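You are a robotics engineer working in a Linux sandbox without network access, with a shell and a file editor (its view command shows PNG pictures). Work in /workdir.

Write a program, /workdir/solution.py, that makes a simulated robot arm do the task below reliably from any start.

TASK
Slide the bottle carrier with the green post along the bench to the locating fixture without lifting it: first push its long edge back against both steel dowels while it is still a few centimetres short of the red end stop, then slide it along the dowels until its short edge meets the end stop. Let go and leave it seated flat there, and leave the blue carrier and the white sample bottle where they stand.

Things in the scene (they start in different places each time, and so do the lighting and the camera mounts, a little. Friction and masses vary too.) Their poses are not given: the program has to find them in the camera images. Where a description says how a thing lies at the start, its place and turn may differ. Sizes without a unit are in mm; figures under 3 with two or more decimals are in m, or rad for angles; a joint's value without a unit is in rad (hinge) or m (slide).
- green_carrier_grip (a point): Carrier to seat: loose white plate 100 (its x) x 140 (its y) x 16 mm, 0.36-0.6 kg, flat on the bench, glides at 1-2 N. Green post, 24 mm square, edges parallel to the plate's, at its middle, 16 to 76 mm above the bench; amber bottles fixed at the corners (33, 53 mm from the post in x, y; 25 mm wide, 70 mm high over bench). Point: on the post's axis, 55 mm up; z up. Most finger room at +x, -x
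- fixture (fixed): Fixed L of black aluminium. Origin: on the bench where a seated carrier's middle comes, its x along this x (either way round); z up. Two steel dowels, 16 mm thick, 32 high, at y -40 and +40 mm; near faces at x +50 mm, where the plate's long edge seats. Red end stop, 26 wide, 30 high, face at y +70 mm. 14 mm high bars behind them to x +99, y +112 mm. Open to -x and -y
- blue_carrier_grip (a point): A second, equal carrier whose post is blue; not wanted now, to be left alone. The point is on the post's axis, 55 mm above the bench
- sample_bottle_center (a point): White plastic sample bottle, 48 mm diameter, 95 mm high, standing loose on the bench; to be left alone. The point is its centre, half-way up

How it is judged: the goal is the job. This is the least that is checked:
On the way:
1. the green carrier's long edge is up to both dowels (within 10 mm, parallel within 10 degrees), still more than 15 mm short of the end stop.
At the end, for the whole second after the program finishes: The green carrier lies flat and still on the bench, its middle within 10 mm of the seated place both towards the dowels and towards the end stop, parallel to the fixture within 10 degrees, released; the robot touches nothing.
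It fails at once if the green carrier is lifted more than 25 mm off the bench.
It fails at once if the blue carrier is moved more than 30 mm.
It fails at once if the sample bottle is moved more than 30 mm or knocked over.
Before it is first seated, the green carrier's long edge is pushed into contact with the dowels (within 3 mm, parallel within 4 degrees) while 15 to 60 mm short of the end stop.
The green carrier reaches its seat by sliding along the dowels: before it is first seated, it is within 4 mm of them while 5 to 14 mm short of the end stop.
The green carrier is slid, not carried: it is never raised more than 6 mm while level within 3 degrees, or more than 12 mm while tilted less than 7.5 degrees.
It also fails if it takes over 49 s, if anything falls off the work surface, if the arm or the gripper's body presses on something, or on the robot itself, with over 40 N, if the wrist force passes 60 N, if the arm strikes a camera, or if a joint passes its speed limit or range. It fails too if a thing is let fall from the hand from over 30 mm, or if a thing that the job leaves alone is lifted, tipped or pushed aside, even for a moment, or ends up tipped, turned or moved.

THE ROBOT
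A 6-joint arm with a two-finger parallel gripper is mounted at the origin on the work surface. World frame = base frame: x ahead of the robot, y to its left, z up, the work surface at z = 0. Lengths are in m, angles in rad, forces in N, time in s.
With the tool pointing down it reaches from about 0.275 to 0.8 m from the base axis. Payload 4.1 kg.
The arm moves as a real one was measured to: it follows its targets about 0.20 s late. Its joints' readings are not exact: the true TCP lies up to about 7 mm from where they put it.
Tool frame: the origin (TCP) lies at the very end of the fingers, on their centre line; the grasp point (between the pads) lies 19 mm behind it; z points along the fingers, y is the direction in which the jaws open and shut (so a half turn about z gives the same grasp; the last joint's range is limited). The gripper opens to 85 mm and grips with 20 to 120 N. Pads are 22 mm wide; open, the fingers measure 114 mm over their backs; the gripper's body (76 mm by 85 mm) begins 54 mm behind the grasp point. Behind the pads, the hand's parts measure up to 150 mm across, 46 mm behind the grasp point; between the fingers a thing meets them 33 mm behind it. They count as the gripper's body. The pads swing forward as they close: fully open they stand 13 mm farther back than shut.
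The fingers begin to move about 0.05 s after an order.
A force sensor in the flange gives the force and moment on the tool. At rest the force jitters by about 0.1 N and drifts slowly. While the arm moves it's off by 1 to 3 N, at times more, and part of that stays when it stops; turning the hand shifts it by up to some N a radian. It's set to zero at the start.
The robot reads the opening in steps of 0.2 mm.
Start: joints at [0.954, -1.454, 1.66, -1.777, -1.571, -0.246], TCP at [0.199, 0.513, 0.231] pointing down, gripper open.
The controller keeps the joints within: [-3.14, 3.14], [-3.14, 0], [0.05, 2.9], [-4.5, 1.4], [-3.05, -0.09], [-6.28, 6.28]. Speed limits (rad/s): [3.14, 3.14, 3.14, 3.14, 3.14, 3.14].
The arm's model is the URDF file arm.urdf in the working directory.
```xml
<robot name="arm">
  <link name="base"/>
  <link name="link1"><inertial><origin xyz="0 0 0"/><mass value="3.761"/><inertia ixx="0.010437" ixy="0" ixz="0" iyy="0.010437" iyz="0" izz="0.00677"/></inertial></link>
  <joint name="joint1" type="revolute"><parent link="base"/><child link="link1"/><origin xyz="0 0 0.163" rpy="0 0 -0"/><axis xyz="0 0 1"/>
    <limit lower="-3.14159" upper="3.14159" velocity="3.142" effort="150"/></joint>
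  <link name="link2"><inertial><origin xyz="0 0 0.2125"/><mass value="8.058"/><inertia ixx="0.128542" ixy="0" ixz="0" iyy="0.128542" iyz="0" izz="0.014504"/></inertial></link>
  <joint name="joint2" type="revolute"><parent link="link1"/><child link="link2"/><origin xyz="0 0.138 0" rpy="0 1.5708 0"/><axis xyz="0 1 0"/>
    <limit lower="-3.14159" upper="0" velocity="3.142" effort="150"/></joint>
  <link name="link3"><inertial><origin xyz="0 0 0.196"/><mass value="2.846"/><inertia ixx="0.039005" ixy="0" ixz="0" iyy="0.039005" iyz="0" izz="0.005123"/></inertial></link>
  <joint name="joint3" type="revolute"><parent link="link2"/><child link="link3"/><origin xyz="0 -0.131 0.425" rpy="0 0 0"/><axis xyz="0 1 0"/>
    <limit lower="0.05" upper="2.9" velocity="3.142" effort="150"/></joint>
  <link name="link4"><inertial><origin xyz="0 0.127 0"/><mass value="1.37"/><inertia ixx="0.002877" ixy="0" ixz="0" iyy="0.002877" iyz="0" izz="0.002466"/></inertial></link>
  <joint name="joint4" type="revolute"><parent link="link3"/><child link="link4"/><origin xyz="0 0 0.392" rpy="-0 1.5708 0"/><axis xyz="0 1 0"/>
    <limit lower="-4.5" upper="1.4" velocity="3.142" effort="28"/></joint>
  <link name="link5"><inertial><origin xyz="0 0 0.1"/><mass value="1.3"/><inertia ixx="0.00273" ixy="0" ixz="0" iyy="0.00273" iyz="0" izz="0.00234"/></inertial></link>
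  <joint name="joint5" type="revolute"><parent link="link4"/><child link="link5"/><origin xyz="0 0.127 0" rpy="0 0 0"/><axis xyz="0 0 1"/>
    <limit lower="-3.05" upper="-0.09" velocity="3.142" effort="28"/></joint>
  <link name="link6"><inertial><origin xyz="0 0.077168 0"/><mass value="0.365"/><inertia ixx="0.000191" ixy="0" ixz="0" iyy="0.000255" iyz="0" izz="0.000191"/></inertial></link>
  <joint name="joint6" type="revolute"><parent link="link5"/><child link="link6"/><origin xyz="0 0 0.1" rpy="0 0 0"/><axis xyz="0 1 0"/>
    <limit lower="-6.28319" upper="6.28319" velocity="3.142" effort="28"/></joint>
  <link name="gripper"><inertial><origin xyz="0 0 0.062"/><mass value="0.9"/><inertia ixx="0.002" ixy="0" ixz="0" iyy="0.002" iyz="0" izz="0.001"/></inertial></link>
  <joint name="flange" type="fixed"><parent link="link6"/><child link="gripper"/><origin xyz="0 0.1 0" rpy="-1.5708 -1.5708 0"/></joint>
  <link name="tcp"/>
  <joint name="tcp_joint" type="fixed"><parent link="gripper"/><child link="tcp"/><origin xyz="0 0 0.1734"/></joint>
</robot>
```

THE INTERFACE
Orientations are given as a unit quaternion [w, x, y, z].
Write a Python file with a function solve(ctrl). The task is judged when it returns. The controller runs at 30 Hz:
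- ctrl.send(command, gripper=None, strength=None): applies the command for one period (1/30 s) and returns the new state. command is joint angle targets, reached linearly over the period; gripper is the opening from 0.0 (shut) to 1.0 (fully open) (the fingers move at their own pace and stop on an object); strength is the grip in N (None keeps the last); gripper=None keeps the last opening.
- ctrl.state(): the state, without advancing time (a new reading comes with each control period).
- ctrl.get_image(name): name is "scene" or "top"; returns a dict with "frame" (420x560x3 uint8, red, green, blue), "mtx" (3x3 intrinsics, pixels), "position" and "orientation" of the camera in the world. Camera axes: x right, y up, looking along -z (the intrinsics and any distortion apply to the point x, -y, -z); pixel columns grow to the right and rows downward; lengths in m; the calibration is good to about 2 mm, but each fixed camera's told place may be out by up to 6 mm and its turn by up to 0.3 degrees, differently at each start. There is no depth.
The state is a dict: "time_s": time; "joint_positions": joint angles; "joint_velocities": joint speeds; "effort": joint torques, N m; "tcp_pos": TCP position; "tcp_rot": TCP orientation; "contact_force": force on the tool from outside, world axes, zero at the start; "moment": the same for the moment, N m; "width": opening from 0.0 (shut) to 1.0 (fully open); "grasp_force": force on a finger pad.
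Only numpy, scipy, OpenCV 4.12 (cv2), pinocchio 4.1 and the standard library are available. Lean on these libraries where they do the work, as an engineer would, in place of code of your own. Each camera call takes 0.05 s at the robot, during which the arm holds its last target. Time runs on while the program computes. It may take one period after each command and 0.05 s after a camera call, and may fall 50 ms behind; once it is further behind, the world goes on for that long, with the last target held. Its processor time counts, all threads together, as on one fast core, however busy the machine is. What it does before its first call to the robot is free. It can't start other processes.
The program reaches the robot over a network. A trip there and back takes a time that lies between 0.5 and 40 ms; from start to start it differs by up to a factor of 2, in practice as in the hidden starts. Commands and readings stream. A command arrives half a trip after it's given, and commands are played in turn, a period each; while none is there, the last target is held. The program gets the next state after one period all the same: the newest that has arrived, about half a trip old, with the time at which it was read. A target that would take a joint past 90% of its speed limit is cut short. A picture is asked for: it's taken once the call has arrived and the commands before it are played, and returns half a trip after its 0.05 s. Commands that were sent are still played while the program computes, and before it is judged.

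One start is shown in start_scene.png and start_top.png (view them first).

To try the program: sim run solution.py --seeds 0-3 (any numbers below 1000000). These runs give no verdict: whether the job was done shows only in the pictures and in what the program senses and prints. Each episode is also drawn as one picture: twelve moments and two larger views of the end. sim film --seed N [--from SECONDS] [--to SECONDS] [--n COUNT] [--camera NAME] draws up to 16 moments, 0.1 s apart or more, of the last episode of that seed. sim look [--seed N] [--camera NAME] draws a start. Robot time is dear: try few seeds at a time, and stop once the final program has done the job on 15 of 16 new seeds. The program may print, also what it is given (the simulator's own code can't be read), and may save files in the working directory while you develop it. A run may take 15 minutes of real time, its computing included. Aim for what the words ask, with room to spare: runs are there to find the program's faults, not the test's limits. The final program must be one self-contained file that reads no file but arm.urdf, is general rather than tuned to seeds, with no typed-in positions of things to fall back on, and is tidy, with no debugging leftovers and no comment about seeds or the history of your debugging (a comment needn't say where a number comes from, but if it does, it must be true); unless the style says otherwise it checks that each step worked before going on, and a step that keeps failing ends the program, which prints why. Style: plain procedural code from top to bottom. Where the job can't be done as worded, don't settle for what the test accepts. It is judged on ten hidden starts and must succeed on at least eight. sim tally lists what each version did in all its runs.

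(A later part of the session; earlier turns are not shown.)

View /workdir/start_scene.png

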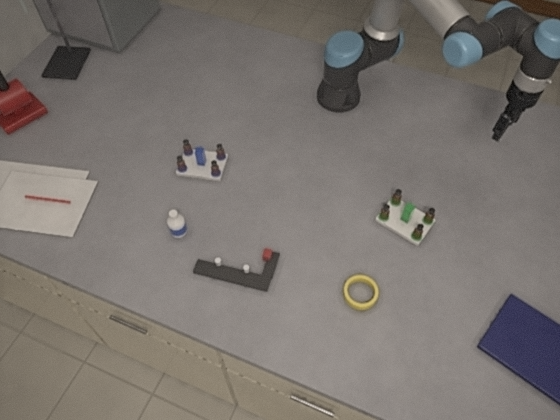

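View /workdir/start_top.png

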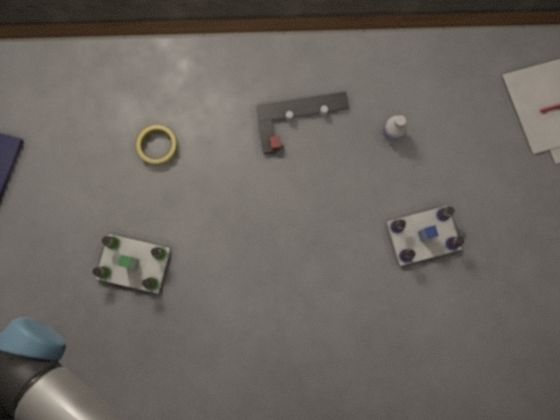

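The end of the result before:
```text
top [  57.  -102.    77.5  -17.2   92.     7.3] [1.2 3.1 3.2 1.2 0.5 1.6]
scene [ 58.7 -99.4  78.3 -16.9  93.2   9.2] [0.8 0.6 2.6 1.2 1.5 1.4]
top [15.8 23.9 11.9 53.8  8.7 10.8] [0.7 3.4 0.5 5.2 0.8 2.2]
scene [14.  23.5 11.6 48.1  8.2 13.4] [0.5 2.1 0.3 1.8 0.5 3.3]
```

```bash
cd /workdir; cat > solution.py <<'E'
"""Slide the green carrier against the fixture's dowels, then along them to the end stop.

A pose is (x, y, yaw) on the bench. The hand's yaw is the direction in which its jaws open.
"""
import cv2
import numpy as np
import pinocchio as pin
from scipy.ndimage import gaussian_filter1d
from scipy.optimize import least_squares
from scipy.sparse import csr_matrix
from scipy.sparse.csgraph import dijkstra
from scipy.spatial.transform import Rotation

cv2.setNumThreads(1)
ROBOT = pin.buildModelFromUrdf("arm.urdf")
ROBOT_DATA = ROBOT.createData()
TCP = ROBOT.getFrameId("tcp")

DT = 1 / 30
REACH = (0.29, 0.79)
MAP_CORNER, MAP_CELL, MAP_SIZE = np.array([0.15, -0.55]), 0.002, (360, 550)
TURN_RADIUS = 0.08          # weighs a turn against a shift: about the carrier's half diagonal

HOVER_Z = 0.15
GRIP_Z = 0.036              # TCP height that puts the pads' middle 55 mm above the bench
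GRIP_FORCE = 30
POST_WIDTH = 0.024

# Carrier poses in the fixture's frame. The long edge reaches the second dowel only when it is
# less than 30 mm short of the end stop, so the dowels are met 23 mm short.
STAGING = np.array([-0.025, -0.028, 0.0])
LINED_UP = np.array([-0.008, -0.023, 0.0])


class StepFailed(Exception):
    pass


# ---------------------------------------------------------------- geometry

def box(x0, x1, y0, y1):
    return np.array([[x0, y0], [x1, y0], [x1, y1], [x0, y1]]) / 1000


def disc(x, y, radius):
    angles = np.linspace(0, 2 * np.pi, 16, endpoint=False)
    return np.c_[x + radius * np.cos(angles), y + radius * np.sin(angles)] / 1000


# A model is a list of upright prisms: (outline, bottom in mm, top in mm, material number).
CORNERS = [(x, y) for x in (-33, 33) for y in (-53, 53)]
CARRIER = ([(box(-50, 50, -70, 70), 0, 16, 0), (box(-12, 12, -12, 12), 16, 76, 1)]
           + [(disc(x, y, 15), 16, 23, 2) for x, y in CORNERS]
           + [(disc(x, y, 12), 23, 50, 3) for x, y in CORNERS]
           + [(disc(x, y, 8.5), 50, 70, 4) for x, y in CORNERS])
FIXTURE = [(box(-13, 13, 70, 92), 0, 14, 2), (disc(58, -40, 8), 0, 14, 1), (disc(58, 40, 8), 0, 14, 1),
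           (box(59, 99, -100, 112), 0, 14, 0), (box(-17, 59, 78, 112), 0, 14, 0),
           (box(-13, 13, 70, 92), 14, 30, 2), (disc(58, -40, 8), 14, 32, 1), (disc(58, 40, 8), 14, 32, 1)]
BOTTLE = [(disc(0, 0, 24), 0, 12, 0), (disc(0, 0, 24), 12, 45, 1), (disc(0, 0, 24), 45, 68, 0),
          (disc(0, 0, 12), 68, 95, 2)]
HAND = [(box(-35, 35, -14, 14), 30, 70, 0), (box(-60, 60, -22, 22), 70, 115, 0), (disc(0, 0, 50), 110, 300, 0)]


def place(pose, points):
    c, s = np.cos(pose[2]), np.sin(pose[2])
    return np.asarray(points) @ np.array([[c, s], [-s, c]]) + pose[:2]


def compose(frame, pose):
    return np.r_[place(frame, pose[:2]), frame[2] + pose[2]]


def invert(pose):
    return np.r_[place(np.array([0, 0, -pose[2]]), -pose[:2]), -pose[2]]


def half_turn(angle):
    """The angle folded into +-90 degrees; carrier and hand are the same after a half turn."""
    return (angle + np.pi / 2) % np.pi - np.pi / 2


def relative(frame, pose):
    x, y, yaw = compose(invert(frame), pose)
    return np.array([x, y, half_turn(yaw)])


def describe(pose):
    return f"x {pose[0] * 1000:.1f} mm, y {pose[1] * 1000:.1f} mm, yaw {np.degrees(pose[2]):.1f} deg"


# ---------------------------------------------------------------- vision

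def take_view(ctrl, name):
    shots = [ctrl.get_image(name) for _ in range(3)]
    eye = np.array(shots[0]["position"])
    axes = Rotation.from_quat(np.roll(shots[0]["orientation"], -1)).as_matrix() * [1, -1, -1]
    return {"image": np.mean([shot["frame"] for shot in shots], axis=0).astype(np.float32),
            "eye": eye, "matrix": np.array(shots[0]["mtx"]) @ np.c_[axes.T, -axes.T @ eye]}


def homography(view, z):
    matrix = view["matrix"]
    return np.c_[matrix[:, :2], matrix[:, 2] * z + matrix[:, 3]]


def project(view, points, z):
    return cv2.perspectiveTransform(points[None], homography(view, z))[0]


def bench_map(view, z):
    """The picture resampled onto a level grid at height z: columns along x, rows along y."""
    cells = np.array([[MAP_CELL, 0, MAP_CORNER[0]], [0, MAP_CELL, MAP_CORNER[1]], [0, 0, 1]])
    return cv2.warpPerspective(view["image"], homography(view, z) @ cells, MAP_SIZE,
                               flags=cv2.INTER_LINEAR | cv2.WARP_INVERSE_MAP, borderMode=cv2.BORDER_REPLICATE)


def colour_mask(picture, channel):
    """Where red (0), green (1) or blue (2) stands out, with the light's tint taken off."""
    balanced = picture / np.median(picture[::4, ::4], axis=(0, 1))
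    others = np.delete(balanced, channel, axis=2).max(axis=2)
    return np.uint8(balanced[..., channel] > 1.2 * others + 0.05)


def search(view, shapes, yaws, near, radius, name):
    """Rough pose of a pattern of light and dark outlines, within radius of the mask near."""
    half = int(max(np.linalg.norm(outline, axis=1).max() for outline, _ in shapes) / MAP_CELL) + 4
    grey = np.log(bench_map(view, 0.016).mean(axis=2) + 5)
    grey = cv2.copyMakeBorder(grey, half, half, half, half, cv2.BORDER_REPLICATE)
    allowed = np.uint8(cv2.distanceTransform(1 - near, cv2.DIST_L2, 3) * MAP_CELL < radius)
    best_score, best_pose = 0.45, None
    for yaw in yaws:
        template = np.zeros((2 * half + 1, 2 * half + 1), np.float32)
        for outline, shade in shapes:
            cv2.fillConvexPoly(template, np.int32(np.round(place([0, 0, yaw], outline) / MAP_CELL + half)), shade)
        scores = cv2.matchTemplate(grey, cv2.GaussianBlur(template, (0, 0), 1.5), cv2.TM_CCOEFF_NORMED)
        _, score, _, cell = cv2.minMaxLoc(scores, allowed)
        if score > best_score:
            best_score, best_pose = score, np.r_[MAP_CORNER + MAP_CELL * np.array(cell), yaw]
    if best_pose is None:
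        raise StepFailed(f"cannot find the {name}")
    return best_pose


def draw(view, model, pose, corner, size, scale=1):
    """Label picture of a model in a window: 0 is the bench, then side and top of each material."""
    canvas = np.zeros((size[1] * scale, size[0] * scale), np.uint8)
    parts = [(place(pose, outline), low, high, material) for outline, low, high, material in model]
    raised = sorted((part for part in parts if part[1] > 0),
                    key=lambda part: (-round(np.linalg.norm(part[0].mean(axis=0) - view["eye"][:2]), 5), part[1]))
    for outline, low, high, material in [part for part in parts if part[1] == 0] + raised:
        bottom, top = (np.int32(16 * ((project(view, outline, z / 1000) - corner + 0.5) * scale - 0.5))
                       for z in (low, high))
        cv2.fillConvexPoly(canvas, cv2.convexHull(np.r_[bottom, top]), 2 * material + 1, shift=4)
        cv2.fillConvexPoly(canvas, top, 2 * material + 2, shift=4)
    return canvas


def misfit(view, model, pose, corner, used):
    """Drawn model minus picture over the used pixels, each face taking the colour that suits best."""
    size = used.shape[::-1]
    canvas = draw(view, model, pose, corner, size, scale=6)
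    shares = []
    for label in range(2 * max(part[3] for part in model) + 3):
        share = cv2.resize(cv2.inRange(canvas, label, label), size, interpolation=cv2.INTER_AREA)
        shares.append(cv2.GaussianBlur(share / 255, (0, 0), 0.8)[used])
    rows, cols = np.nonzero(used)
    shares = np.column_stack(shares + [shares[0] * rows / size[1], shares[0] * cols / size[0]])
    seen = view["image"][rows + corner[1], cols + corner[0]]
    colours = np.linalg.solve(shares.T @ shares + 1e-3 * np.eye(shares.shape[1]), shares.T @ seen)
    return (shares @ colours - seen).ravel()


def refine(view, model, pose, ignore=()):
    """Fit a model's pose to one picture, leaving out the pixels of the (model, pose) pairs in ignore.

    Returns the pose and the share of the pixels' variance that the model explains.
    """
    unit = np.array([0.001, 0.001, 0.001 / TURN_RADIUS])
    for probe in (2.0, 0.7):
        pixels = np.vstack([project(view, place(pose, outline), z / 1000)
                            for outline, low, high, _ in model for z in (low, high)]).astype(int)
        corner = np.maximum(pixels.min(axis=0) - 6, 0)
        size = np.minimum(pixels.max(axis=0) + 7, view["image"].shape[1::-1]) - corner
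        if size.min() < 12:
            return pose, 0.0
        used = cv2.dilate(draw(view, model, pose, corner, size), np.ones((7, 7))) > 0
        for other, other_pose in ignore:
            used &= cv2.dilate(draw(view, other, other_pose, corner, size), np.ones((3, 3))) == 0

        def residual(step):
            return misfit(view, model, pose + step * unit, corner, used)

        def slope(step):
            return np.column_stack([residual(step + d) - residual(step - d) for d in probe * np.eye(3)]) / (2 * probe)

        fit = least_squares(residual, np.zeros(3), slope, loss="soft_l1", f_scale=8, x_scale=5.0, max_nfev=6)
        pose = pose + fit.x * unit
    seen = view["image"][corner[1]:, corner[0]:][:size[1], :size[0]][used]
    return pose, 1 - np.mean(fit.fun ** 2) / seen.var(axis=0).mean()


def locate(view, model, guess, name, ignore=()):
    pose, quality = refine(view, model, guess, ignore)
    if quality < 0.5:
        raise StepFailed(f"the picture does not match the {name} (match {quality:.2f})")
    return pose


def find_carrier(top, channel, name):
    shapes = [(CARRIER[0][0], 1), (CARRIER[1][0], 0)] + [(disc(x, y, 14), -1) for x, y in CORNERS]
    post = colour_mask(bench_map(top, 0.076), channel)
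    rough = search(top, shapes, np.radians(np.arange(0, 180, 10)), post, 0.006, name)
    return locate(top, CARRIER, rough, name)


def find_fixture(top):
    shapes = [(outline, -1) for outline, _, _, material in FIXTURE if material == 0]
    shapes += [(outline, 1) for outline, _, _, material in FIXTURE if material == 1]
    end_stop = colour_mask(bench_map(top, 0.03), 0)
    rough = search(top, shapes, np.radians(np.arange(-180, 180, 8)), end_stop, 0.09, "fixture")
    return locate(top, FIXTURE, rough, "fixture")


def find_bottle(top, carriers):
    """The sample bottle is white, with a blue label that shows on the side facing the camera."""
    label = colour_mask(bench_map(top, 0.03), 2)
    for pose in carriers:
        cv2.fillConvexPoly(label, np.int32((place(pose, box(-60, 60, -80, 80)) - MAP_CORNER) / MAP_CELL), 0)
    _, _, stats, middles = cv2.connectedComponentsWithStats(label)
    areas = stats[:, cv2.CC_STAT_AREA]
    best_score, best_pose = 1.1, None
    for spot in MAP_CORNER + MAP_CELL * middles[(areas > 8) & (areas < 400)]:
        away = spot - top["eye"][:2]
        pose, quality = refine(top, BOTTLE, np.r_[spot + 0.018 * away / np.linalg.norm(away), 0])
        cap = cv2.getRectSubPix(top["image"], (3, 3), tuple(project(top, pose[None, :2], 0.095)[0]))
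        score = cap.mean(axis=(0, 1)).min() / np.median(top["image"][::4, ::4])
        if quality > 0.5 and score > best_score:
            best_score, best_pose = score, pose
    if best_pose is None:
        raise StepFailed("cannot find the sample bottle")
    return best_pose


def find_clutter(top, green):
    """Points on all strongly coloured things other than the green carrier."""
    picture = bench_map(top, 0.016)
    balanced = picture / np.median(picture[::4, ::4], axis=(0, 1))
    coloured = np.uint8(balanced.max(axis=2) > 1.4 * balanced.min(axis=2) + 0.1)
    cv2.fillConvexPoly(coloured, np.int32((place(green, box(-75, 75, -95, 95)) - MAP_CORNER) / MAP_CELL), 0)
    coloured = cv2.morphologyEx(coloured, cv2.MORPH_OPEN, np.ones((3, 3)))
    return MAP_CORNER + MAP_CELL * np.argwhere(coloured)[:, ::-1]


# ---------------------------------------------------------------- route

def obstacle_distances(things, clutter):
    """Map of the distance to the nearest of the (model, pose) things and the clutter points."""
    free = np.ones(MAP_SIZE[::-1], np.uint8)
    for model, pose in things:
        for part in model:
            cv2.fillConvexPoly(free, np.int32(np.round((place(pose, part[0]) - MAP_CORNER) / MAP_CELL)), 0)
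    cols, rows = np.int32(np.round((clutter - MAP_CORNER) / MAP_CELL)).T
    free[rows, cols] = 0
    return cv2.distanceTransform(free, cv2.DIST_L2, 5) * MAP_CELL


def clearance(distances, poses):
    """Room around the carrier's rim at each pose; none where the arm cannot reach."""
    x, y, yaw = poses.T
    c, s = np.cos(yaw), np.sin(yaw)
    corners = CARRIER[0][0]
    rim = np.linspace(corners, np.roll(corners, 1, axis=0), 10, endpoint=False).reshape(-1, 2)
    room = np.where((np.hypot(x, y) > REACH[0]) & (np.hypot(x, y) < REACH[1]), np.inf, 0)
    for u, v in rim:
        cols = np.int32((x + c * u - s * v - MAP_CORNER[0]) / MAP_CELL + 0.5).clip(0, MAP_SIZE[0] - 1)
        rows = np.int32((y + s * u + c * v - MAP_CORNER[1]) / MAP_CELL + 0.5).clip(0, MAP_SIZE[1] - 1)
        room = np.minimum(room, distances[rows, cols])
    return room


def plan_route(distances, start, goal):
    """Smooth list of carrier poses from start to goal that keeps well clear of everything."""
    cell, turns = 0.01, 18
    low, high = np.minimum(start, goal) - 0.2, np.maximum(start, goal) + 0.2
    axes = [np.arange(low[0], high[0], cell), np.arange(low[1], high[1], cell),
            goal[2] + np.arange(turns) * np.pi / turns]
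    poses = np.stack(np.meshgrid(*axes, indexing="ij"), axis=-1).reshape(-1, 3)
    room = clearance(distances, poses)
    toll = 1 + (np.maximum(0.05 - room, 0) / 0.012) ** 2 + 1000 * (room < 0.008)

    nodes = np.arange(len(poses)).reshape([len(axis) for axis in axes])
    tails, heads, costs = [], [], []
    for step in np.array(list(np.ndindex(3, 3, 3)))[14:] - 1:
        tail = nodes[1:-1, 1:-1].ravel()
        head = np.roll(nodes, step, axis=(0, 1, 2))[1:-1, 1:-1].ravel()
        length = np.linalg.norm(step * [cell, cell, TURN_RADIUS * np.pi / turns])
        tails.append(tail)
        heads.append(head)
        costs.append(length * (toll[tail] + toll[head]))
    graph = csr_matrix((np.concatenate(costs), (np.concatenate(tails), np.concatenate(heads))), (len(poses),) * 2)
    node, last = (np.argmin(np.hypot(*(poses - end)[:, :2].T) + np.abs(half_turn(poses[:, 2] - end[2])))
                  for end in (start, goal))
    _, onward = dijkstra(graph, directed=False, indices=last, return_predecessors=True)
    route = [start]
    while node != last:
        route.append(poses[node])
        node = onward[node]
    route = np.array(route + [goal])
    route[:, 2] = np.unwrap(route[:, 2], period=np.pi)

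    mirrored = np.pad(route, ((12, 12), (0, 0)), mode="reflect", reflect_type="odd")
    route = gaussian_filter1d(mirrored, 3, axis=0)[12:-12]
    if clearance(distances, route).min() < 0.008:
        raise StepFailed("there is no clear route to the fixture")
    return route


# ---------------------------------------------------------------- arm

def inverse_kinematics(joints, pose, z):
    c, s = np.cos(pose[2]), np.sin(pose[2])
    target = pin.SE3(np.array([[-s, c, 0], [c, s, 0], [0, 0, -1]]), np.r_[pose[:2], z])
    for _ in range(100):
        pin.framesForwardKinematics(ROBOT, ROBOT_DATA, joints)
        error = pin.log6(ROBOT_DATA.oMf[TCP].actInv(target)).vector
        if np.linalg.norm(error) < 1e-7:
            return joints
        step = np.linalg.solve(pin.computeFrameJacobian(ROBOT, ROBOT_DATA, joints, TCP), error)
        joints = joints + step / max(1, np.abs(step).max() / 0.2)
    raise StepFailed(f"the arm cannot reach {describe(pose)}")


def ease(duration):
    """Progress from 0 to 1 at each control period, starting and ending at rest."""
    t = np.linspace(0, 1, int(duration / DT) + 2)[1:]
    return t - np.sin(2 * np.pi * t) / (2 * np.pi)


def command(ctrl, arm, pose, z):
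    arm.update(joints=inverse_kinematics(arm["joints"], pose, z), pose=pose, z=z)
    return ctrl.send(arm["joints"])


def hold(ctrl, arm, duration, **gripper):
    return [ctrl.send(arm["joints"], **gripper) for _ in range(round(duration / DT))]


def swing_to(ctrl, arm, pose, z):
    """Free move in joint space; the tool keeps pointing down."""
    start = arm["joints"]
    end = inverse_kinematics(start, pose, z)
    half_turns = np.round((end[5] - start[5]) / np.pi)
    end[5] -= half_turns * np.pi
    for share in ease(1.0 + 1.1 * np.abs(end - start).max()):
        ctrl.send(start + share * (end - start))
    arm.update(joints=end, pose=pose + [0, 0, half_turns * np.pi], z=z)
E
cat > off.py <<'E'
import pickle,time,sys,glob,numpy as np,cv2
import solution as S
from solution import *
np.set_printoptions(precision=1,suppress=True,linewidth=170)
class C:
    def __init__(s,d): s.d=d;s.i=0
    def get_image(s,n): s.i+=1;return s.d[n][s.i%len(s.d[n])]
U=np.array([1000,1000,180/np.pi]);ims=[]
for f in sorted(glob.glob('data/s*.pkl'),key=lambda f:int(f[6:-4]))[int(sys.argv[1]):int(sys.argv[2])]:
    c=C(pickle.load(open(f,'rb')));t=time.process_time()
    top,sc=take_view(c,'top'),take_view(c,'scene')
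    g=find_carrier(top,1,'g');b=find_carrier(top,2,'b');fx=find_fixture(top);bo=find_bottle(top,[g,b]);cl=find_clutter(top,g)
    t1=time.process_time()
    gs,qg=refine(sc,CARRIER,g,[(BOTTLE,bo)]);fs,qf=refine(sc,FIXTURE,fx)
    t2=time.process_time()
    D=obstacle_distances([(CARRIER,b),(FIXTURE,fx),(BOTTLE,bo)],cl)
    r=plan_route(D,g,compose(fx,STAGING));t3=time.process_time()
    print(f,np.array([t1-t,t2-t1,t3-t2]),'g',g*U,(gs-g)*U,'f',fx*U,(fs-fx)*U,'q%.2f %.2f %.2f %.2f %.2f'%(qg,qf,refine(top,CARRIER,g)[1],refine(top,CARRIER,b)[1],refine(top,BOTTLE,bo)[1]),clearance(D,r)[[0]]*1000,round(clearance(D,r).min()*1000))
    im=np.uint8(bench_map(top,.016))[...,::-1].copy();im[D==0]//=2;im[D==0,2]=200
    for p in list(r[::3])+[r[-1]]: cv2.polylines(im,[np.int32((place(p,CARRIER[0][0])-MAP_CORNER)/MAP_CELL)],True,(0,255,0))
    ims.append(np.rot90(im)[:,::-1])
while len(ims)%3: ims.append(ims[0]*0)
cv2.imwrite('plan.png',np.vstack([np.hstack(ims[i:i+3]) for i in range(0,len(ims),3)]))
E
OMP_NUM_THREADS=1 python off.py 0 12
```

View /workdir/plan.png

```text
data/s0.pkl [2.  0.4 0.2] g [ 439.7 -113.6   18.4] [-12.8  -0.5   0.1] f [682.1  18.  -11.2] [-13.3  -0.6   0. ] q0.91 0.86 0.91 0.82 0.81 [129.5] 25
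data/s1.pkl [1.7 0.4 0.2] g [ 512.9 -276.8  105.9] [12.4 -4.9  0.1] f [539.4 158.1  10.1] [ 9.2 -6.7  0.3] q0.91 0.88 0.93 0.85 0.88 [30.4] 24
data/s2.pkl [1.6 0.4 0.2] g [ 550.  -259.6   64.5] [-2.8  9.8  0.2] f [713.4  28.   -9.5] [-8.1  6.4  0.2] q0.85 0.91 0.89 0.81 0.81 [32.8] 24
Traceback (most recent call last):
  File "/workdir/off.py", line 12, in <module>
    g=find_carrier(top,1,'g');b=find_carrier(top,2,'b');fx=find_fixture(top);bo=find_bottle(top,[g,b]);cl=find_clutter(top,g)
                                                                                ~~~~~~~~~~~^^^^^^^^^^^
  File "/workdir/solution.py", line 240, in find_bottle
    raise StepFailed("cannot find the sample bottle")
solution.StepFailed: cannot find the sample bottle
```

```text
The path /workdir/plan.png does not exist. Please provide a valid path.
```

```bash
cd /workdir; cat > b.py <<'E'
import pickle,numpy as np,cv2
from solution import *
class C:
    def __init__(s,d): s.d=d;s.i=0
    def get_image(s,n): s.i+=1;return s.d[n][s.i%len(s.d[n])]
rows=[]
for i in range(12):
    c=C(pickle.load(open(f'data/s{i}.pkl','rb')));top=take_view(c,'top');sc=take_view(c,'scene')
    r=[]
    for v in (top,sc):
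        m=bench_map(v,.03)[60:200,170:320];k=colour_mask(bench_map(v,.03),2)[60:200,170:320]
        m2=m.copy();m2[k>0]=(255,0,0);r+=[m,m2]
    rows.append(np.hstack(r))
im=np.hstack([np.vstack(rows[:6]),np.vstack(rows[6:])])
cv2.imwrite('b.png',cv2.resize(np.uint8(im[...,::-1]),None,fx=1.5,fy=1.5))
E
python b.py
```

View /workdir/b.png

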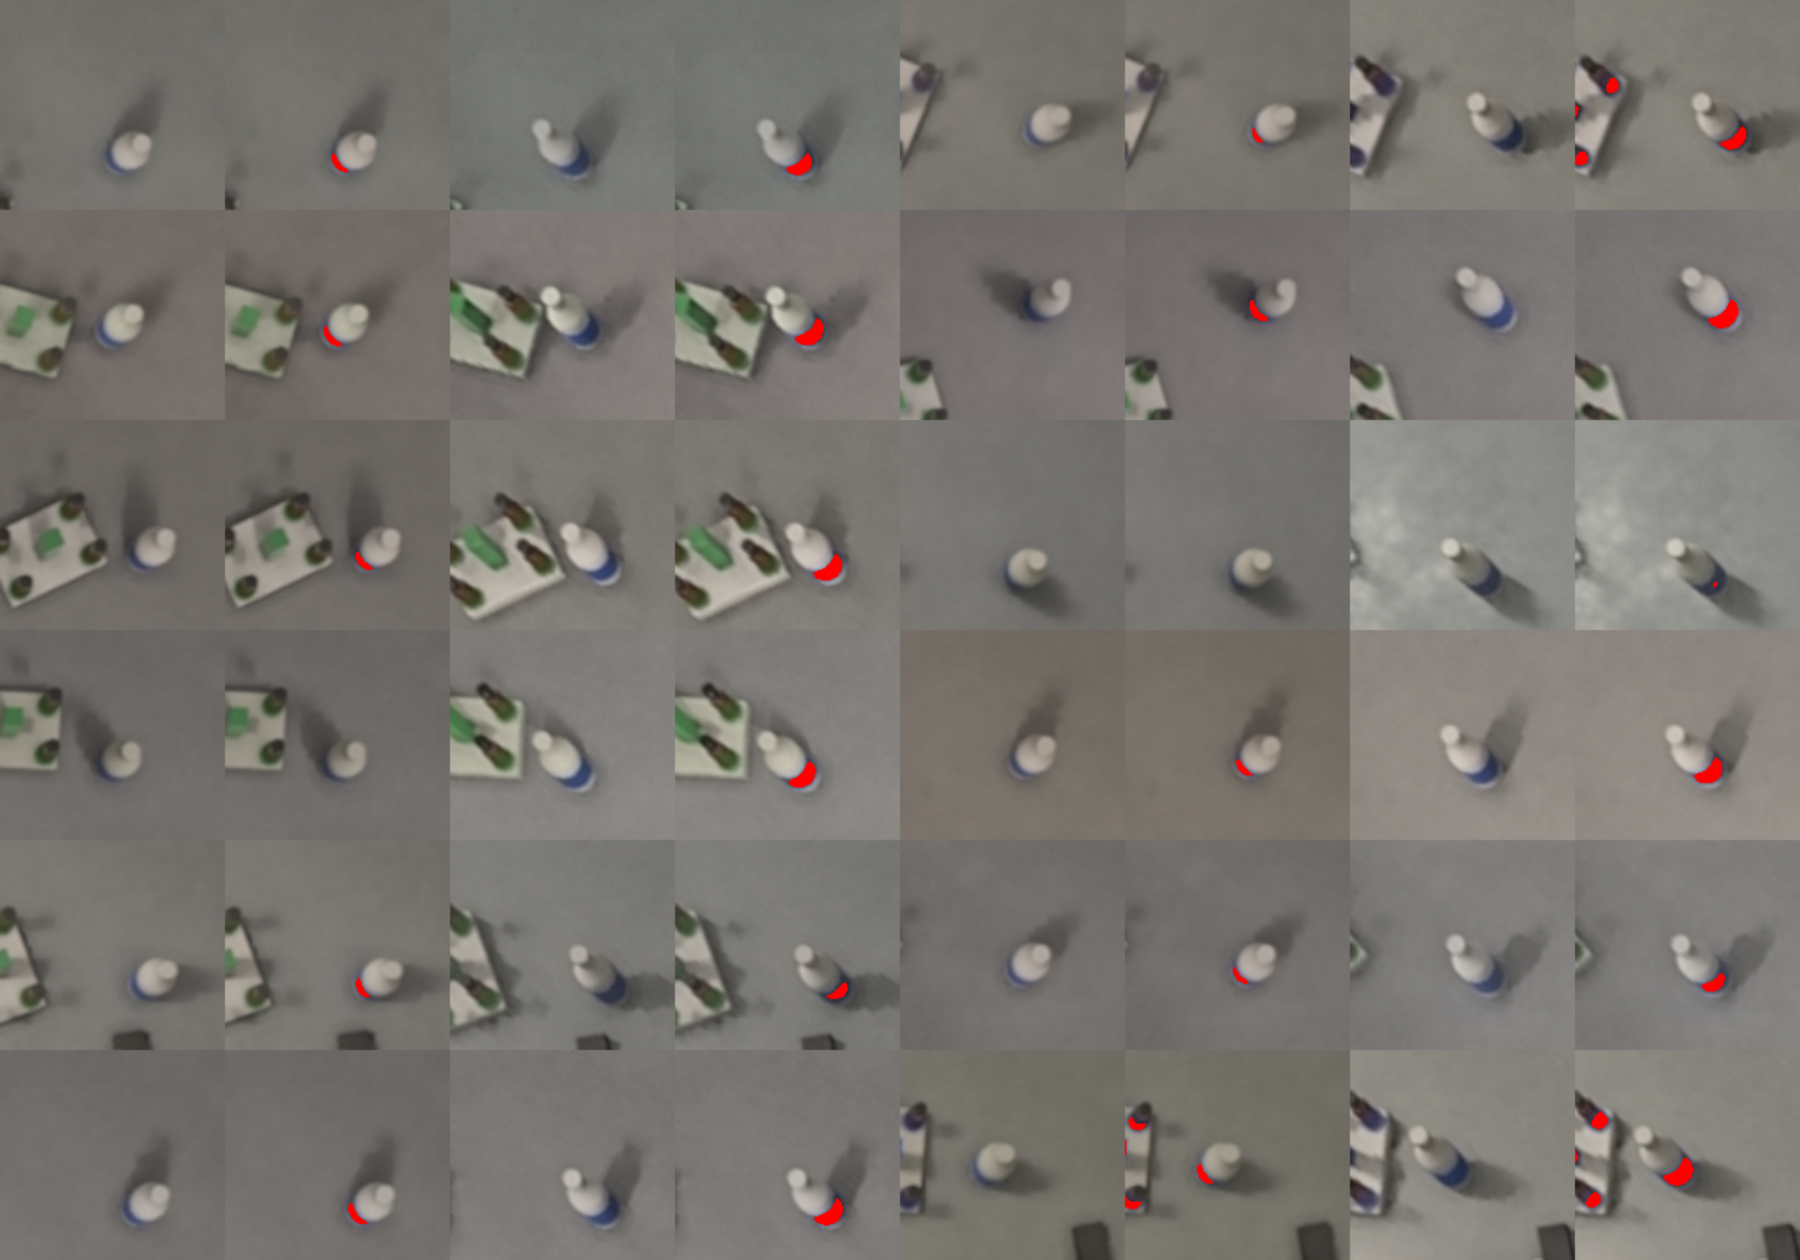

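```bash
cd /workdir; python - <<'E'
s=open('solution.py').read()
a=s.index('def colour_mask');b=s.index('def search')
s=s[:a]+'''def tint(views, z, channel):
    """Map of how far red (0), green (1) or blue (2) stands out at height z, in the view that shows it best."""
    maps = []
    for view in views:
        picture = cv2.GaussianBlur(bench_map(view, z), (0, 0), 1)
        balanced = picture / np.median(picture[::4, ::4], axis=(0, 1)) + 0.2
        maps.append(balanced[..., channel] / np.delete(balanced, channel, axis=2).max(axis=2) - 1)
    return np.max(maps, axis=0)


def blank(picture, pose, outline):
    cv2.fillConvexPoly(picture, np.int32(np.round((place(pose, outline) - MAP_CORNER) / MAP_CELL)), 0)


'''+s[b:]
s=s.replace("cv2.distanceTransform(1 - near,","cv2.distanceTransform(np.uint8(~near),")
a=s.index('def find_carrier');b=s.index('def find_clutter')
s=s[:a]+'''def find_carrier(top, scene, channel, name):
    shapes = [(CARRIER[0][0], 1), (CARRIER[1][0], 0)] + [(disc(x, y, 14), -1) for x, y in CORNERS]
    post = tint([top, scene], 0.055, channel) > 0.12
    rough = search(top, shapes, np.radians(np.arange(0, 180, 10)), post, 0.025, name)
    return locate(top, CARRIER, rough, name)


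def find_fixture(top, scene):
    shapes = [(outline, -1) for outline, _, _, material in FIXTURE if material == 0]
    shapes += [(outline, 1) for outline, _, _, material in FIXTURE if material == 1]
    end_stop = tint([top, scene], 0.03, 0) > 0.2
    rough = search(top, shapes, np.radians(np.arange(-180, 180, 8)), end_stop, 0.095, "fixture")
    return locate(top, FIXTURE, rough, "fixture")


def find_bottle(top, scene, carriers):
    """The sample bottle is a white spot with a blue label below it, that is not on a carrier."""
    grey = np.log(bench_map(top, 0.08).min(axis=2) + 5)
    spot = cv2.GaussianBlur(grey, (0, 0), 5) - cv2.morphologyEx(grey, cv2.MORPH_OPEN, np.ones((35, 35)))
    spot = np.minimum(spot, grey - cv2.GaussianBlur(grey, (0, 0), 20))
    label = tint([top, scene], 0.03, 2)
    for pose in carriers:
        blank(spot, pose, box(-65, 65, -85, 85))
        blank(label, pose, box(-65, 65, -85, 85))
    label = cv2.dilate(label, cv2.getStructuringElement(cv2.MORPH_ELLIPSE, (29, 29)))
    scores = np.maximum(spot, 0) * np.clip(label, 0, 0.2)
    DBG.append(scores)
    _, score, _, cell = cv2.minMaxLoc(scores)
    if score < 0.01:
        raise StepFailed("cannot find the sample bottle")
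    return locate(top, BOTTLE, np.r_[MAP_CORNER + MAP_CELL * np.array(cell), 0], "sample bottle")
DBG=[]

'''+s[b:]
s=s.replace("cv2.fillConvexPoly(coloured, np.int32((place(green, box(-75, 75, -95, 95)) - MAP_CORNER) / MAP_CELL), 0)","blank(coloured, green, box(-75, 75, -95, 95))")
s=s.replace("cv2.fillConvexPoly(free, np.int32(np.round((place(pose, part[0]) - MAP_CORNER) / MAP_CELL)), 0)","blank(free, pose, part[0])")
open('solution.py','w').write(s)
s=open('off.py').read()
s=s.replace("find_carrier(top,","find_carrier(top,sc,").replace("find_fixture(top","find_fixture(top,sc").replace("find_bottle(top,","find_bottle(top,sc,")
s=s.replace("    im=np.uint8","    if hasattr(S,'DBG'):\n        k=S.DBG[-1];m=k.max();blank(k,bo,disc(0,0,50));print('   bottle',bo*U,round(m,3),round(k.max(),3))\n    im=np.uint8")
open('off.py','w').write(s)
E
OMP_NUM_THREADS=1 python off.py 0 12
```

View /workdir/plan.png

```text
data/s0.pkl [2.1 0.5 0.2] g [ 439.7 -113.6   18.4] [-12.8  -0.5   0.1] f [682.1  18.  -11.2] [-13.3  -0.6   0. ] q0.91 0.86 0.91 0.82 0.58 [109.5] 25
   bottle [ 636.4 -207.1   -8.1] 0.08 0.052
data/s1.pkl [1.7 0.5 0.2] g [ 512.9 -276.8  105.9] [12.4 -4.9  0.1] f [539.4 158.1  10.1] [ 9.2 -6.7  0.3] q0.91 0.88 0.93 0.85 0.87 [30.8] 24
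   bottle [ 641.  -270.4   -8.1] 0.091 0.062
data/s2.pkl [1.9 0.5 0.2] g [ 550.  -259.6   64.5] [-3.3  9.2  0.2] f [713.4  28.   -9.5] [-8.1  6.4  0.2] q0.87 0.91 0.89 0.81 0.57 [10.8] 11
   bottle [ 668.1 -234.3   15.3] 0.091 0.074
Traceback (most recent call last):
  File "/workdir/off.py", line 12, in <module>
    g=find_carrier(top,sc,1,'g');b=find_carrier(top,sc,2,'b');fx=find_fixture(top,sc);bo=find_bottle(top,sc,[g,b]);cl=find_clutter(top,g)
                                                                                         ~~~~~~~~~~~^^^^^^^^^^^^^^
  File "/workdir/solution.py", line 246, in find_bottle
    return locate(top, BOTTLE, np.r_[MAP_CORNER + MAP_CELL * np.array(cell), 0], "sample bottle")
  File "/workdir/solution.py", line 212, in locate
    raise StepFailed(f"the picture does not match the {name} (match {quality:.2f})")
solution.StepFailed: the picture does not match the sample bottle (match 0.45)
```

```text
The path /workdir/plan.png does not exist. Please provide a valid path.
```

```bash
cd /workdir; python - <<'E'
s=open('solution.py').read()
a=s.index('def find_bottle');b=s.index('def find_clutter')
s=s[:a]+'''def find_bottle(top, scene, carriers):
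    """The sample bottle is a round white spot with a blue label below it, that is not on a carrier."""
    grey = np.log(bench_map(top, 0.07).min(axis=2) + 5)
    spot = cv2.GaussianBlur(grey, (0, 0), 6) - cv2.GaussianBlur(grey, (0, 0), 14)
    label = tint([top, scene], 0.03, 2)
    for pose in carriers:
        blank(spot, pose, box(-65, 65, -85, 85))
        blank(label, pose, box(-65, 65, -85, 85))
    around = cv2.getStructuringElement(cv2.MORPH_ELLIPSE, (33, 33))
    scores = spot * (spot == cv2.dilate(spot, around)) * np.clip(cv2.dilate(label, around), 0, 0.2)
    DBG.append(scores)
    _, score, _, cell = cv2.minMaxLoc(scores)
    if score < 0.005:
        raise StepFailed("cannot find the sample bottle")
    return np.r_[MAP_CORNER + MAP_CELL * np.array(cell), 0]
DBG=[]

'''+s[b:]
open('solution.py','w').write(s)
s=open('off.py').read()
s=s.replace("print('   bottle',bo*U,","print('   bottle',bo*U,(refine(top,BOTTLE,bo)[0]-bo)*U,(MAP_CORNER+MAP_CELL*np.array(cv2.minMaxLoc(k)[3]))*1000,")
open('off.py','w').write(s)
E
OMP_NUM_THREADS=1 python off.py 0 12
```

View /workdir/plan.png

```text
data/s0.pkl [2.1 0.5 0.2] g [ 439.7 -113.6   18.4] [-12.8  -0.5   0.1] f [682.1  18.  -11.2] [-13.3  -0.6   0. ] q0.91 0.86 0.91 0.82 0.80 [127.8] 25
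   bottle [ 652. -218.    0.] [ 0.8 -2.4 -9.5] [246. 548.] 0.042 0.026
data/s1.pkl [1.7 0.4 0.2] g [ 512.9 -276.8  105.9] [12.5 -4.9  0.2] f [539.4 158.1  10.1] [ 9.2 -6.7  0.3] q0.91 0.88 0.93 0.85 0.87 [30.4] 24
   bottle [ 640. -270.    0.] [ 1.  -0.5 -3.4] [244. 548.] 0.053 0.041
data/s2.pkl [1.9 0.5 0.2] g [ 550.  -259.6   64.5] [-2.4 10.2  0.1] f [713.4  28.   -9.5] [-8.1  6.4  0.2] q0.85 0.91 0.89 0.81 0.78 [28.] 24
   bottle [ 686. -248.    0.] [-0.1 -3.9  2.2] [262. 548.] 0.052 0.036
data/s3.pkl [1.8 0.3 0.2] g [ 500.3 -302.6   92.9] [ 4.9  5.5 -0. ] f [491.9  24.3   1.9] [2.  3.3 0. ] q0.90 0.93 0.87 0.81 0.72 [56.] 24
   bottle [ 648. -246.    0.] [-1.2 -5.5 46.2] [244. 548.] 0.032 0.019
data/s4.pkl [1.9 0.4 0.1] g [ 482.  -260.3  159.4] [ 2.3 -2.4  0.1] f [606.8 -66.3  -9.7] [0.3 0.7 0.3] q0.87 0.87 0.84 0.93 0.79 [101.5] 25
   bottle [ 680. -242.    0.] [2.7 0.3 2.6] [246. 548.] 0.043 0.042
data/s5.pkl [1.9 0.4 0.1] g [512.6 190.7 121.5] [ 0.8 -2.6  0.5] f [567.6 -17.8  -5.1] [ 2.  -4.1  0.5] q0.84 0.88 0.84 0.91 0.81 [55.6] 25
   bottle [ 676. -216.    0.] [-0.2 -2.1  0.4] [248. 548.] 0.048 0.031
data/s6.pkl [2.1 0.4 0.1] g [505.7 177.7 122.5] [7.7 2.3 0.4] f [539.7 -29.2  -2.2] [ 6.3  2.4 -0.4] q0.90 0.91 0.88 0.84 0.68 [39.5] 24
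   bottle [218. 548.   0.] [  1.   -7.4 -31. ] [ 674. -260.] 0.059 0.043
data/s7.pkl [2.  0.4 0.2] g [ 474.4 -168.    72.8] [-2.7  5.6 -0.1] f [632.4  29.6  -5.8] [-3.5  4.  -0.5] q0.94 0.94 0.84 0.80 0.74 [137.4] 24
   bottle [ 688. -302.    0.] [-5.6 -4.4  3.3] [256. 548.] 0.034 0.012
data/s8.pkl [1.9 0.4 0.2] g [414.8 229.6 144.4] [8.6 1.  0.3] f [646.3  24.6   6.3] [5.7 2.  0.4] q0.86 0.85 0.86 0.80 0.76 [147.5] 25
   bottle [ 648. -234.    0.] [ 3.   2.9 21.3] [228. 514.] 0.034 0.033
data/s9.pkl [1.7 0.4 0.2] g [534.5 308.4 170.7] [-6.9  3.2  0.4] f [552.  -46.2   6.1] [-7.3  2.6  0.3] q0.81 0.91 0.80 0.89 0.79 [96.] 24
   bottle [ 658. -252.    0.] [  0.1  -2.6 -11. ] [256. 548.] 0.044 0.042
data/s10.pkl [1.8 0.3 0.2] g [ 410.7 -284.1   47.9] [6.6 7.  0.1] f [608.5  18.4  -8.3] [3.7 6.6 0.3] q0.92 0.89 0.93 0.87 0.87 [138.3] 24
   bottle [ 652. -258.    0.] [ 1.2 -0.5  1.7] [228. 548.] 0.044 0.04
data/s11.pkl [2.  0.4 0.3] g [446.9 230.3  94.5] [ 4.4 -3.2 -0.3] f [688.9 -89.1 -10.7] [ 3.4 -2.9 -0. ] q0.87 0.86 0.88 0.83 0.58 [138.4] 24
   bottle [234. 530.   0.] [ 0.6 -5.4 79. ] [ 602. -278.] 0.051 0.038
```

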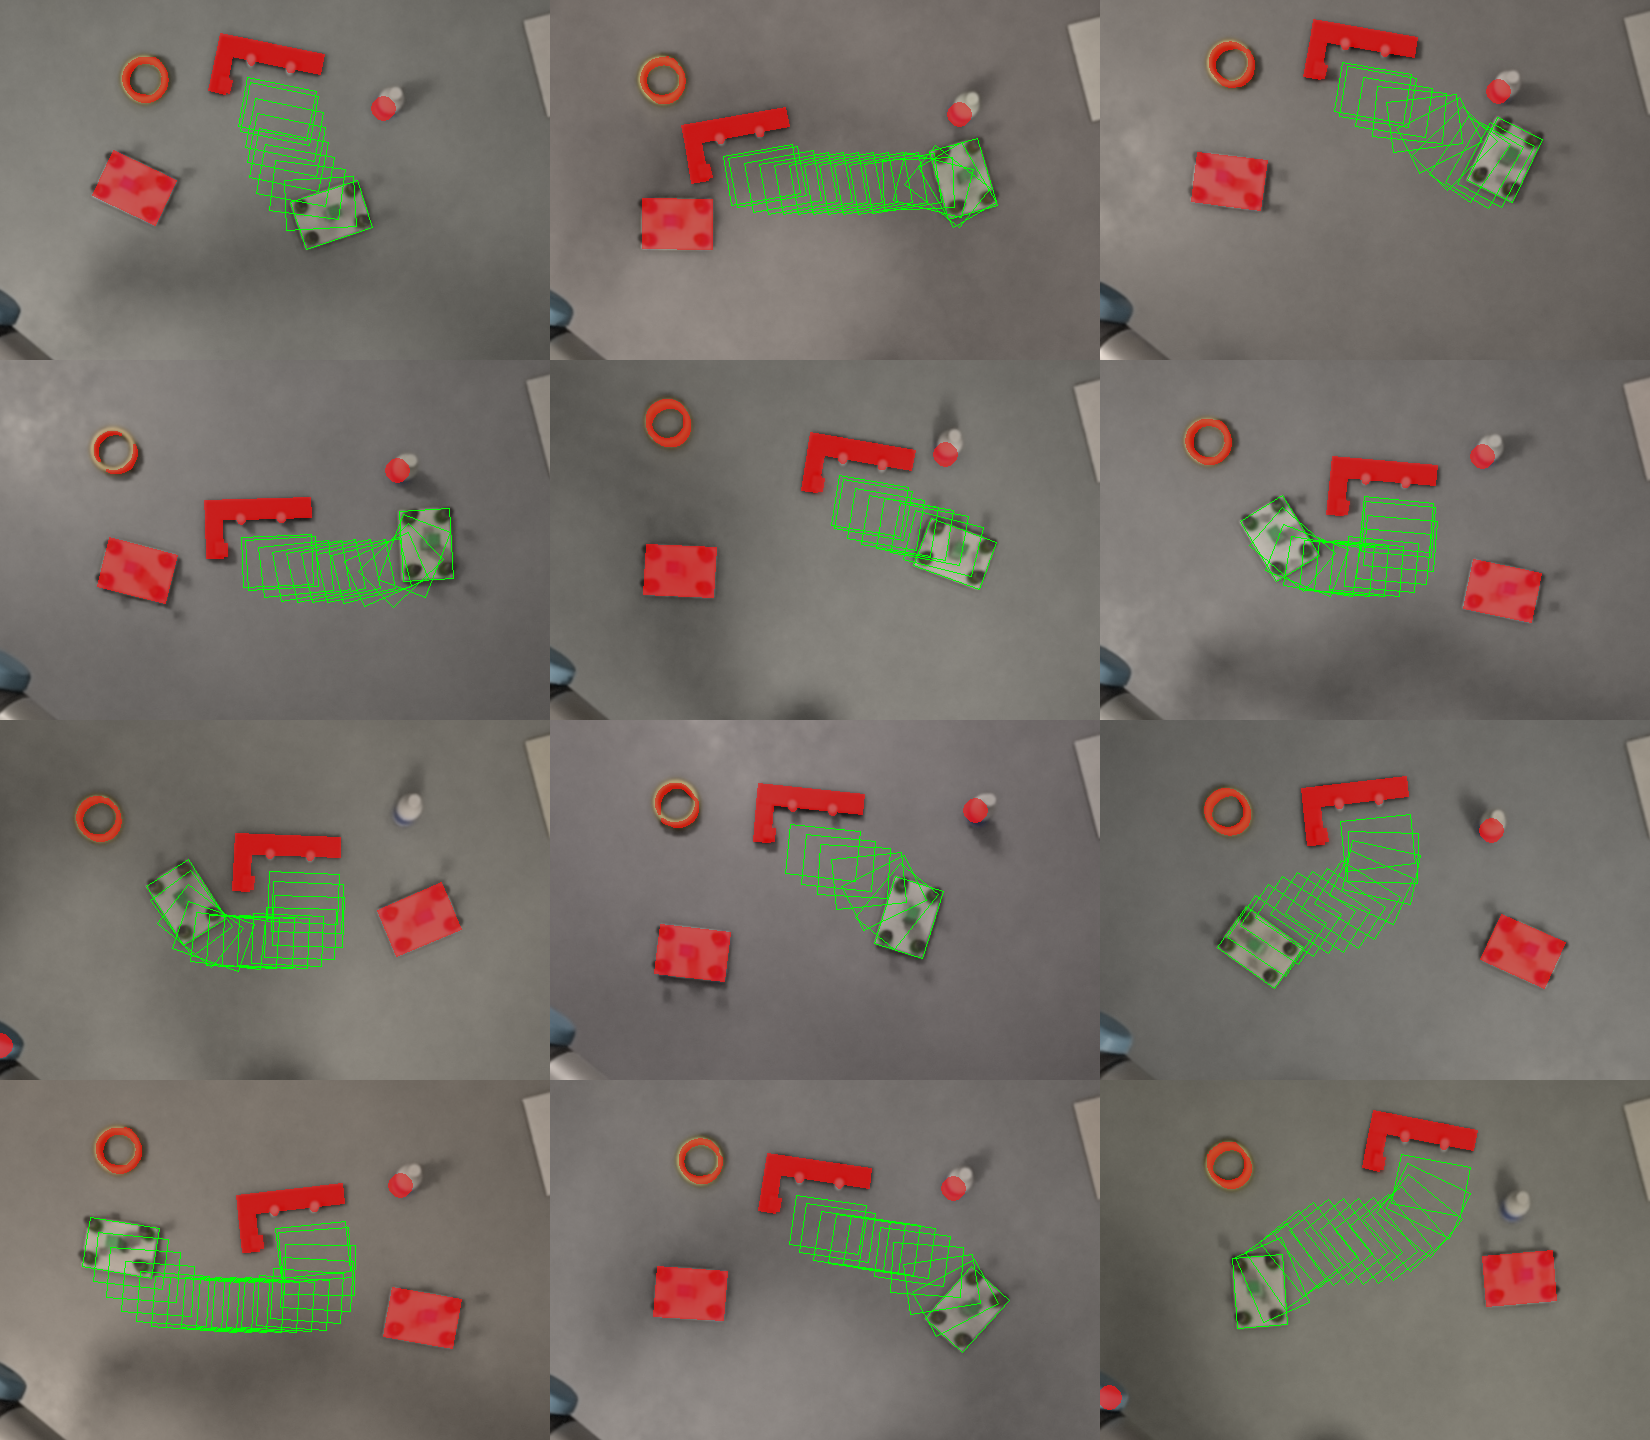

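```bash
cd /workdir; python - <<'E'
s=open('solution.py').read()
a=s.index('def find_bottle');b=s.index('def find_clutter')
s=s[:a]+'''def find_bottle(top, scene, carriers):
    """The sample bottle is a round white spot, not on a carrier, with a blue label in both views."""
    grey = np.log(bench_map(top, 0.07).min(axis=2) + 5)
    spot = cv2.GaussianBlur(grey, (0, 0), 6) - cv2.GaussianBlur(grey, (0, 0), 14)
    labels = [tint([view], 0.03, 2) for view in (top, scene)]
    for picture in [spot] + labels:
        for pose in carriers:
            blank(picture, pose, box(-62, 62, -82, 82))
    around = cv2.getStructuringElement(cv2.MORPH_ELLIPSE, (37, 37))
    label = np.minimum(*(cv2.dilate(picture, around) for picture in labels))
    scores = spot * (spot == cv2.dilate(spot, around)) * np.clip(label, 0, 0.2)
    DBG.append(scores)
    _, score, _, cell = cv2.minMaxLoc(scores)
    if score < 0.004:
        raise StepFailed("cannot find the sample bottle")
    return np.r_[MAP_CORNER + MAP_CELL * np.array(cell), 0]
DBG=[]

'''+s[b:]
s=s.replace("for probe in (2.0, 0.7):","for probe in (3.0, 1.5, 0.7):").replace("max_nfev=6","max_nfev=5")
open('solution.py','w').write(s)
E
OMP_NUM_THREADS=1 python off.py 0 12
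cat > rec.py <<'E'
import pickle,numpy as np
class Rec:
    def __init__(s,c): s.c=c;s.log=[];s.ims=[];s.marks=[];s.key=None
    def send(s,q,**k):
        st=s.c.send(q,**k);s.log.append((np.array(q),st));return st
    def state(s): return s.c.state()
    def get_image(s,n):
        im=s.c.get_image(n);s.ims.append((n,len(s.log),im))
        if s.key is None: s.key=int(abs(float(np.sum(im['position'])))*1e7)
        return im
    def mark(s,m): s.marks.append((m,len(s.log)))
    def save(s):
        f='logs/r%d.pkl'%s.key;pickle.dump((s.log,s.ims,s.marks),open(f,'wb'));print('LOG',f)
E
mkdir -p logs
cat > exp1.py <<'E'
exec(open('solution.py').read());exec(open('rec.py').read())
def solve(c):
    ctrl=Rec(c)
    try: run(ctrl)
    finally: ctrl.save()
def line(ctrl,arm,pose,z,T):
    p0,z0=arm['pose'],arm['z']
    for s in ease(T): command(ctrl,arm,p0+s*(pose-p0),z0+s*(z-z0))
def run(ctrl):
    top,sc=take_view(ctrl,'top'),take_view(ctrl,'scene')
    g=find_carrier(top,sc,1,'g');b=find_carrier(top,sc,2,'b');fx=find_fixture(top,sc);bo=find_bottle(top,sc,[g,b]);cl=find_clutter(top,g)
    fs=locate(sc,FIXTURE,fx,'f');gs=locate(sc,CARRIER,g+fs-fx,'g',[(BOTTLE,bo+fs-fx)])
    r=plan_route(obstacle_distances([(CARRIER,b),(FIXTURE,fx),(BOTTLE,bo)],cl),g,compose(fx,STAGING))
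    arm={'joints':ctrl.state()['joint_positions']};print(ctrl.state()['time_s'])
    ctrl.mark('swing');swing_to(ctrl,arm,.6*g+.4*gs,HOVER_Z)
    ctrl.mark('down');line(ctrl,arm,arm['pose'],GRIP_Z,1.6);hold(ctrl,arm,.6)
    take_view(ctrl,'scene')
    ctrl.mark('grip');hold(ctrl,arm,1.5,gripper=0,strength=30)
    v=take_view(ctrl,'scene');take_view(ctrl,'top');g2,q=refine(v,CARRIER,gs,[(HAND,arm['pose'])]);print('moved',describe(relative(gs,g2)),q)
    ctrl.mark('zdown');line(ctrl,arm,arm['pose'],GRIP_Z-.0007,1);hold(ctrl,arm,.6)
    ctrl.mark('zup');line(ctrl,arm,arm['pose'],GRIP_Z+.001,2);hold(ctrl,arm,.6)
    ctrl.mark('zback');line(ctrl,arm,arm['pose'],GRIP_Z,1);hold(ctrl,arm,.6)
    ctrl.mark('route');off=arm['pose']-r[0]
    for s in ease(6):
        command(ctrl,arm,np.array([np.interp(s*(len(r)-1),np.arange(len(r)),k) for k in r.T])+off,GRIP_Z)
    hold(ctrl,arm,.6)
    gu=compose(fs,STAGING)
    for tgt in (LINED_UP,LINED_UP):
        v=take_view(ctrl,'scene');take_view(ctrl,'top');g2,q=refine(v,CARRIER,gu,[(HAND,arm['pose']+np.r_[(gs-(.6*g+.4*gs))[:2],0]),(FIXTURE,fs)]);rel=relative(fs,g2);print('rel',describe(rel),q)
        ctrl.mark('line');gu=compose(fs,tgt);line(ctrl,arm,arm['pose']+compose(fs,tgt)-compose(fs,rel),GRIP_Z,1);hold(ctrl,arm,.6)
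    ctrl.mark('push');f0=np.mean([s['contact_force'] for s in hold(ctrl,arm,.3)],0)
    for ax,n in ((0,200),(1,330)):
        u=np.array([np.cos(fs[2]+ax*np.pi/2),np.sin(fs[2]+ax*np.pi/2),0])
        for i in range(n):
            st=command(ctrl,arm,arm['pose']+u*.003*DT,GRIP_Z)
            if (st['contact_force']-f0)@u<-8:break
        ctrl.mark('hit');hold(ctrl,arm,.8);v=take_view(ctrl,'scene');ctrl.mark('push2')
    ctrl.mark('open');hold(ctrl,arm,.8,gripper=.8);line(ctrl,arm,arm['pose'],HOVER_Z,1.2)
E
sim run exp1.py --seeds 5
```

```text
data/s0.pkl [2.  0.6 0.2] g [ 439.7 -113.5   18.4] [-12.8  -0.6   0.1] f [682.2  18.1 -11.3] [-13.3  -0.6   0.2] q0.91 0.87 0.91 0.82 0.80 [127.8] 26
   bottle [ 652. -218.    0.] [ 1.  -2.5 -3.2] [710.  52.] 0.042 0.001
data/s1.pkl [1.9 0.5 0.2] g [ 512.8 -276.8  105.9] [12.6 -4.8  0.1] f [539.4 158.1  10.1] [ 9.3 -6.8  0.3] q0.91 0.88 0.93 0.85 0.88 [30.4] 24
   bottle [ 640. -270.    0.] [ 1.  -0.5  3.2] [566. 200.] 0.053 0.001
data/s2.pkl [1.9 0.5 0.2] g [ 550.  -259.6   64.5] [-2.4 10.3  0.2] f [713.4  28.   -9.5] [-8.1  6.5  0.1] q0.85 0.91 0.89 0.81 0.79 [28.] 24
   bottle [ 686. -248.    0.] [ 0.6 -4.5 -7.9] [732.  66.] 0.052 0.002
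data/s3.pkl [2.  0.4 0.1] g [ 500.3 -302.6   92.9] [4.9 5.5 0. ] f [491.9  24.3   1.9] [1.9 3.3 0.1] q0.90 0.93 0.87 0.81 0.73 [56.] 24
   bottle [ 648. -246.    0.] [ -1.4  -5.4 -10. ] [510.  72.] 0.03 0.001
data/s4.pkl [2.  0.6 0.1] g [ 482.  -260.2  159.3] [ 2.2 -2.5  0.3] f [606.7 -66.3  -9.7] [0.4 0.7 0.3] q0.87 0.87 0.84 0.93 0.79 [101.5] 25
   bottle [ 680. -242.    0.] [ 2.8  0.2 11.7] [246. 548.] 0.043 0.001
data/s5.pkl [2.  0.4 0.1] g [512.7 190.8 121.5] [ 0.9 -2.6  0.5] f [567.6 -17.9  -5.1] [ 1.9 -3.9  0.4] q0.84 0.88 0.84 0.91 0.81 [55.6] 25
   bottle [ 676. -216.    0.] [-0.2 -2.1  0.3] [248. 548.] 0.048 0.001
data/s6.pkl [2.  0.5 0.1] g [505.8 177.7 122.5] [7.7 2.3 0.5] f [539.7 -29.2  -2.2] [ 6.3  2.2 -0.3] q0.90 0.91 0.88 0.84 0.81 [39.2] 24
   bottle [ 674. -260.    0.] [ 2.2  0.6 11.4] [570.  12.] 0.043 0.003
data/s7.pkl [2.2 0.5 0.2] g [ 474.4 -168.1   72.8] [-2.9  5.5 -0.1] f [632.4  29.6  -5.8] [-3.4  4.  -0.5] q0.95 0.94 0.84 0.81 0.74 [138.6] 24
   bottle [ 688. -302.    0.] [-5.7 -4.4 -2.1] [256. 548.] 0.034 0.0
data/s8.pkl [2.2 0.5 0.2] g [414.8 229.5 144.4] [8.6 1.2 0.2] f [646.3  24.5   6.3] [5.6 2.2 0.4] q0.86 0.85 0.86 0.80 0.76 [147.5] 25
   bottle [ 648. -234.    0.] [ 3.   3.1 -7.4] [150. 506.] 0.028 0.002
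data/s9.pkl [2.  0.5 0.2] g [534.6 308.5 170.8] [-7.2  3.2  0.3] f [552.  -46.2   6.1] [-7.3  2.6  0.3] q0.81 0.91 0.80 0.89 0.79 [96.] 24
   bottle [ 658. -252.    0.] [  0.3  -2.8 -10.6] [572.   4.] 0.044 0.005
data/s10.pkl [2.1 0.4 0.3] g [ 410.7 -284.1   48. ] [6.8 7.1 0.1] f [608.5  18.3  -8.2] [3.7 6.7 0.3] q0.92 0.89 0.93 0.87 0.87 [138.3] 24
   bottle [ 652. -258.    0.] [ 1.2 -0.5 15.9] [640.  54.] 0.044 0.0
data/s11.pkl [2.3 0.5 0.2] g [446.8 230.3  94.6] [ 4.5 -3.  -0.4] f [689.  -89.1 -10.7] [ 3.4 -2.9 -0. ] q0.87 0.86 0.88 0.83 0.75 [138.4] 24
   bottle [ 602. -278.    0.] [  4.2   1.  -21.7] [ 700. -130.] 0.038 0.002
seed 5: ran (34.1 s, 2.0 s of it while the program computed)
  peaks (forces smoothed over 0.04 s; joint_speed as a share of its limit): {'wrist_N': 24.58, 'joint_speed': 0.28}
  printed:
    2.1583
    moved x 2.2 mm, y -0.4 mm, yaw -0.6 deg 0.8011772058598008
    rel x -27.7 mm, y -22.6 mm, yaw 0.1 deg 0.8298276948679028
    rel x -8.9 mm, y -23.2 mm, yaw 0.0 deg 0.8198958402565092
    LOG logs/r15312374.pkl
seed 5 drawn, picture: /workdir/pics/film_13_5.png
1 run
```

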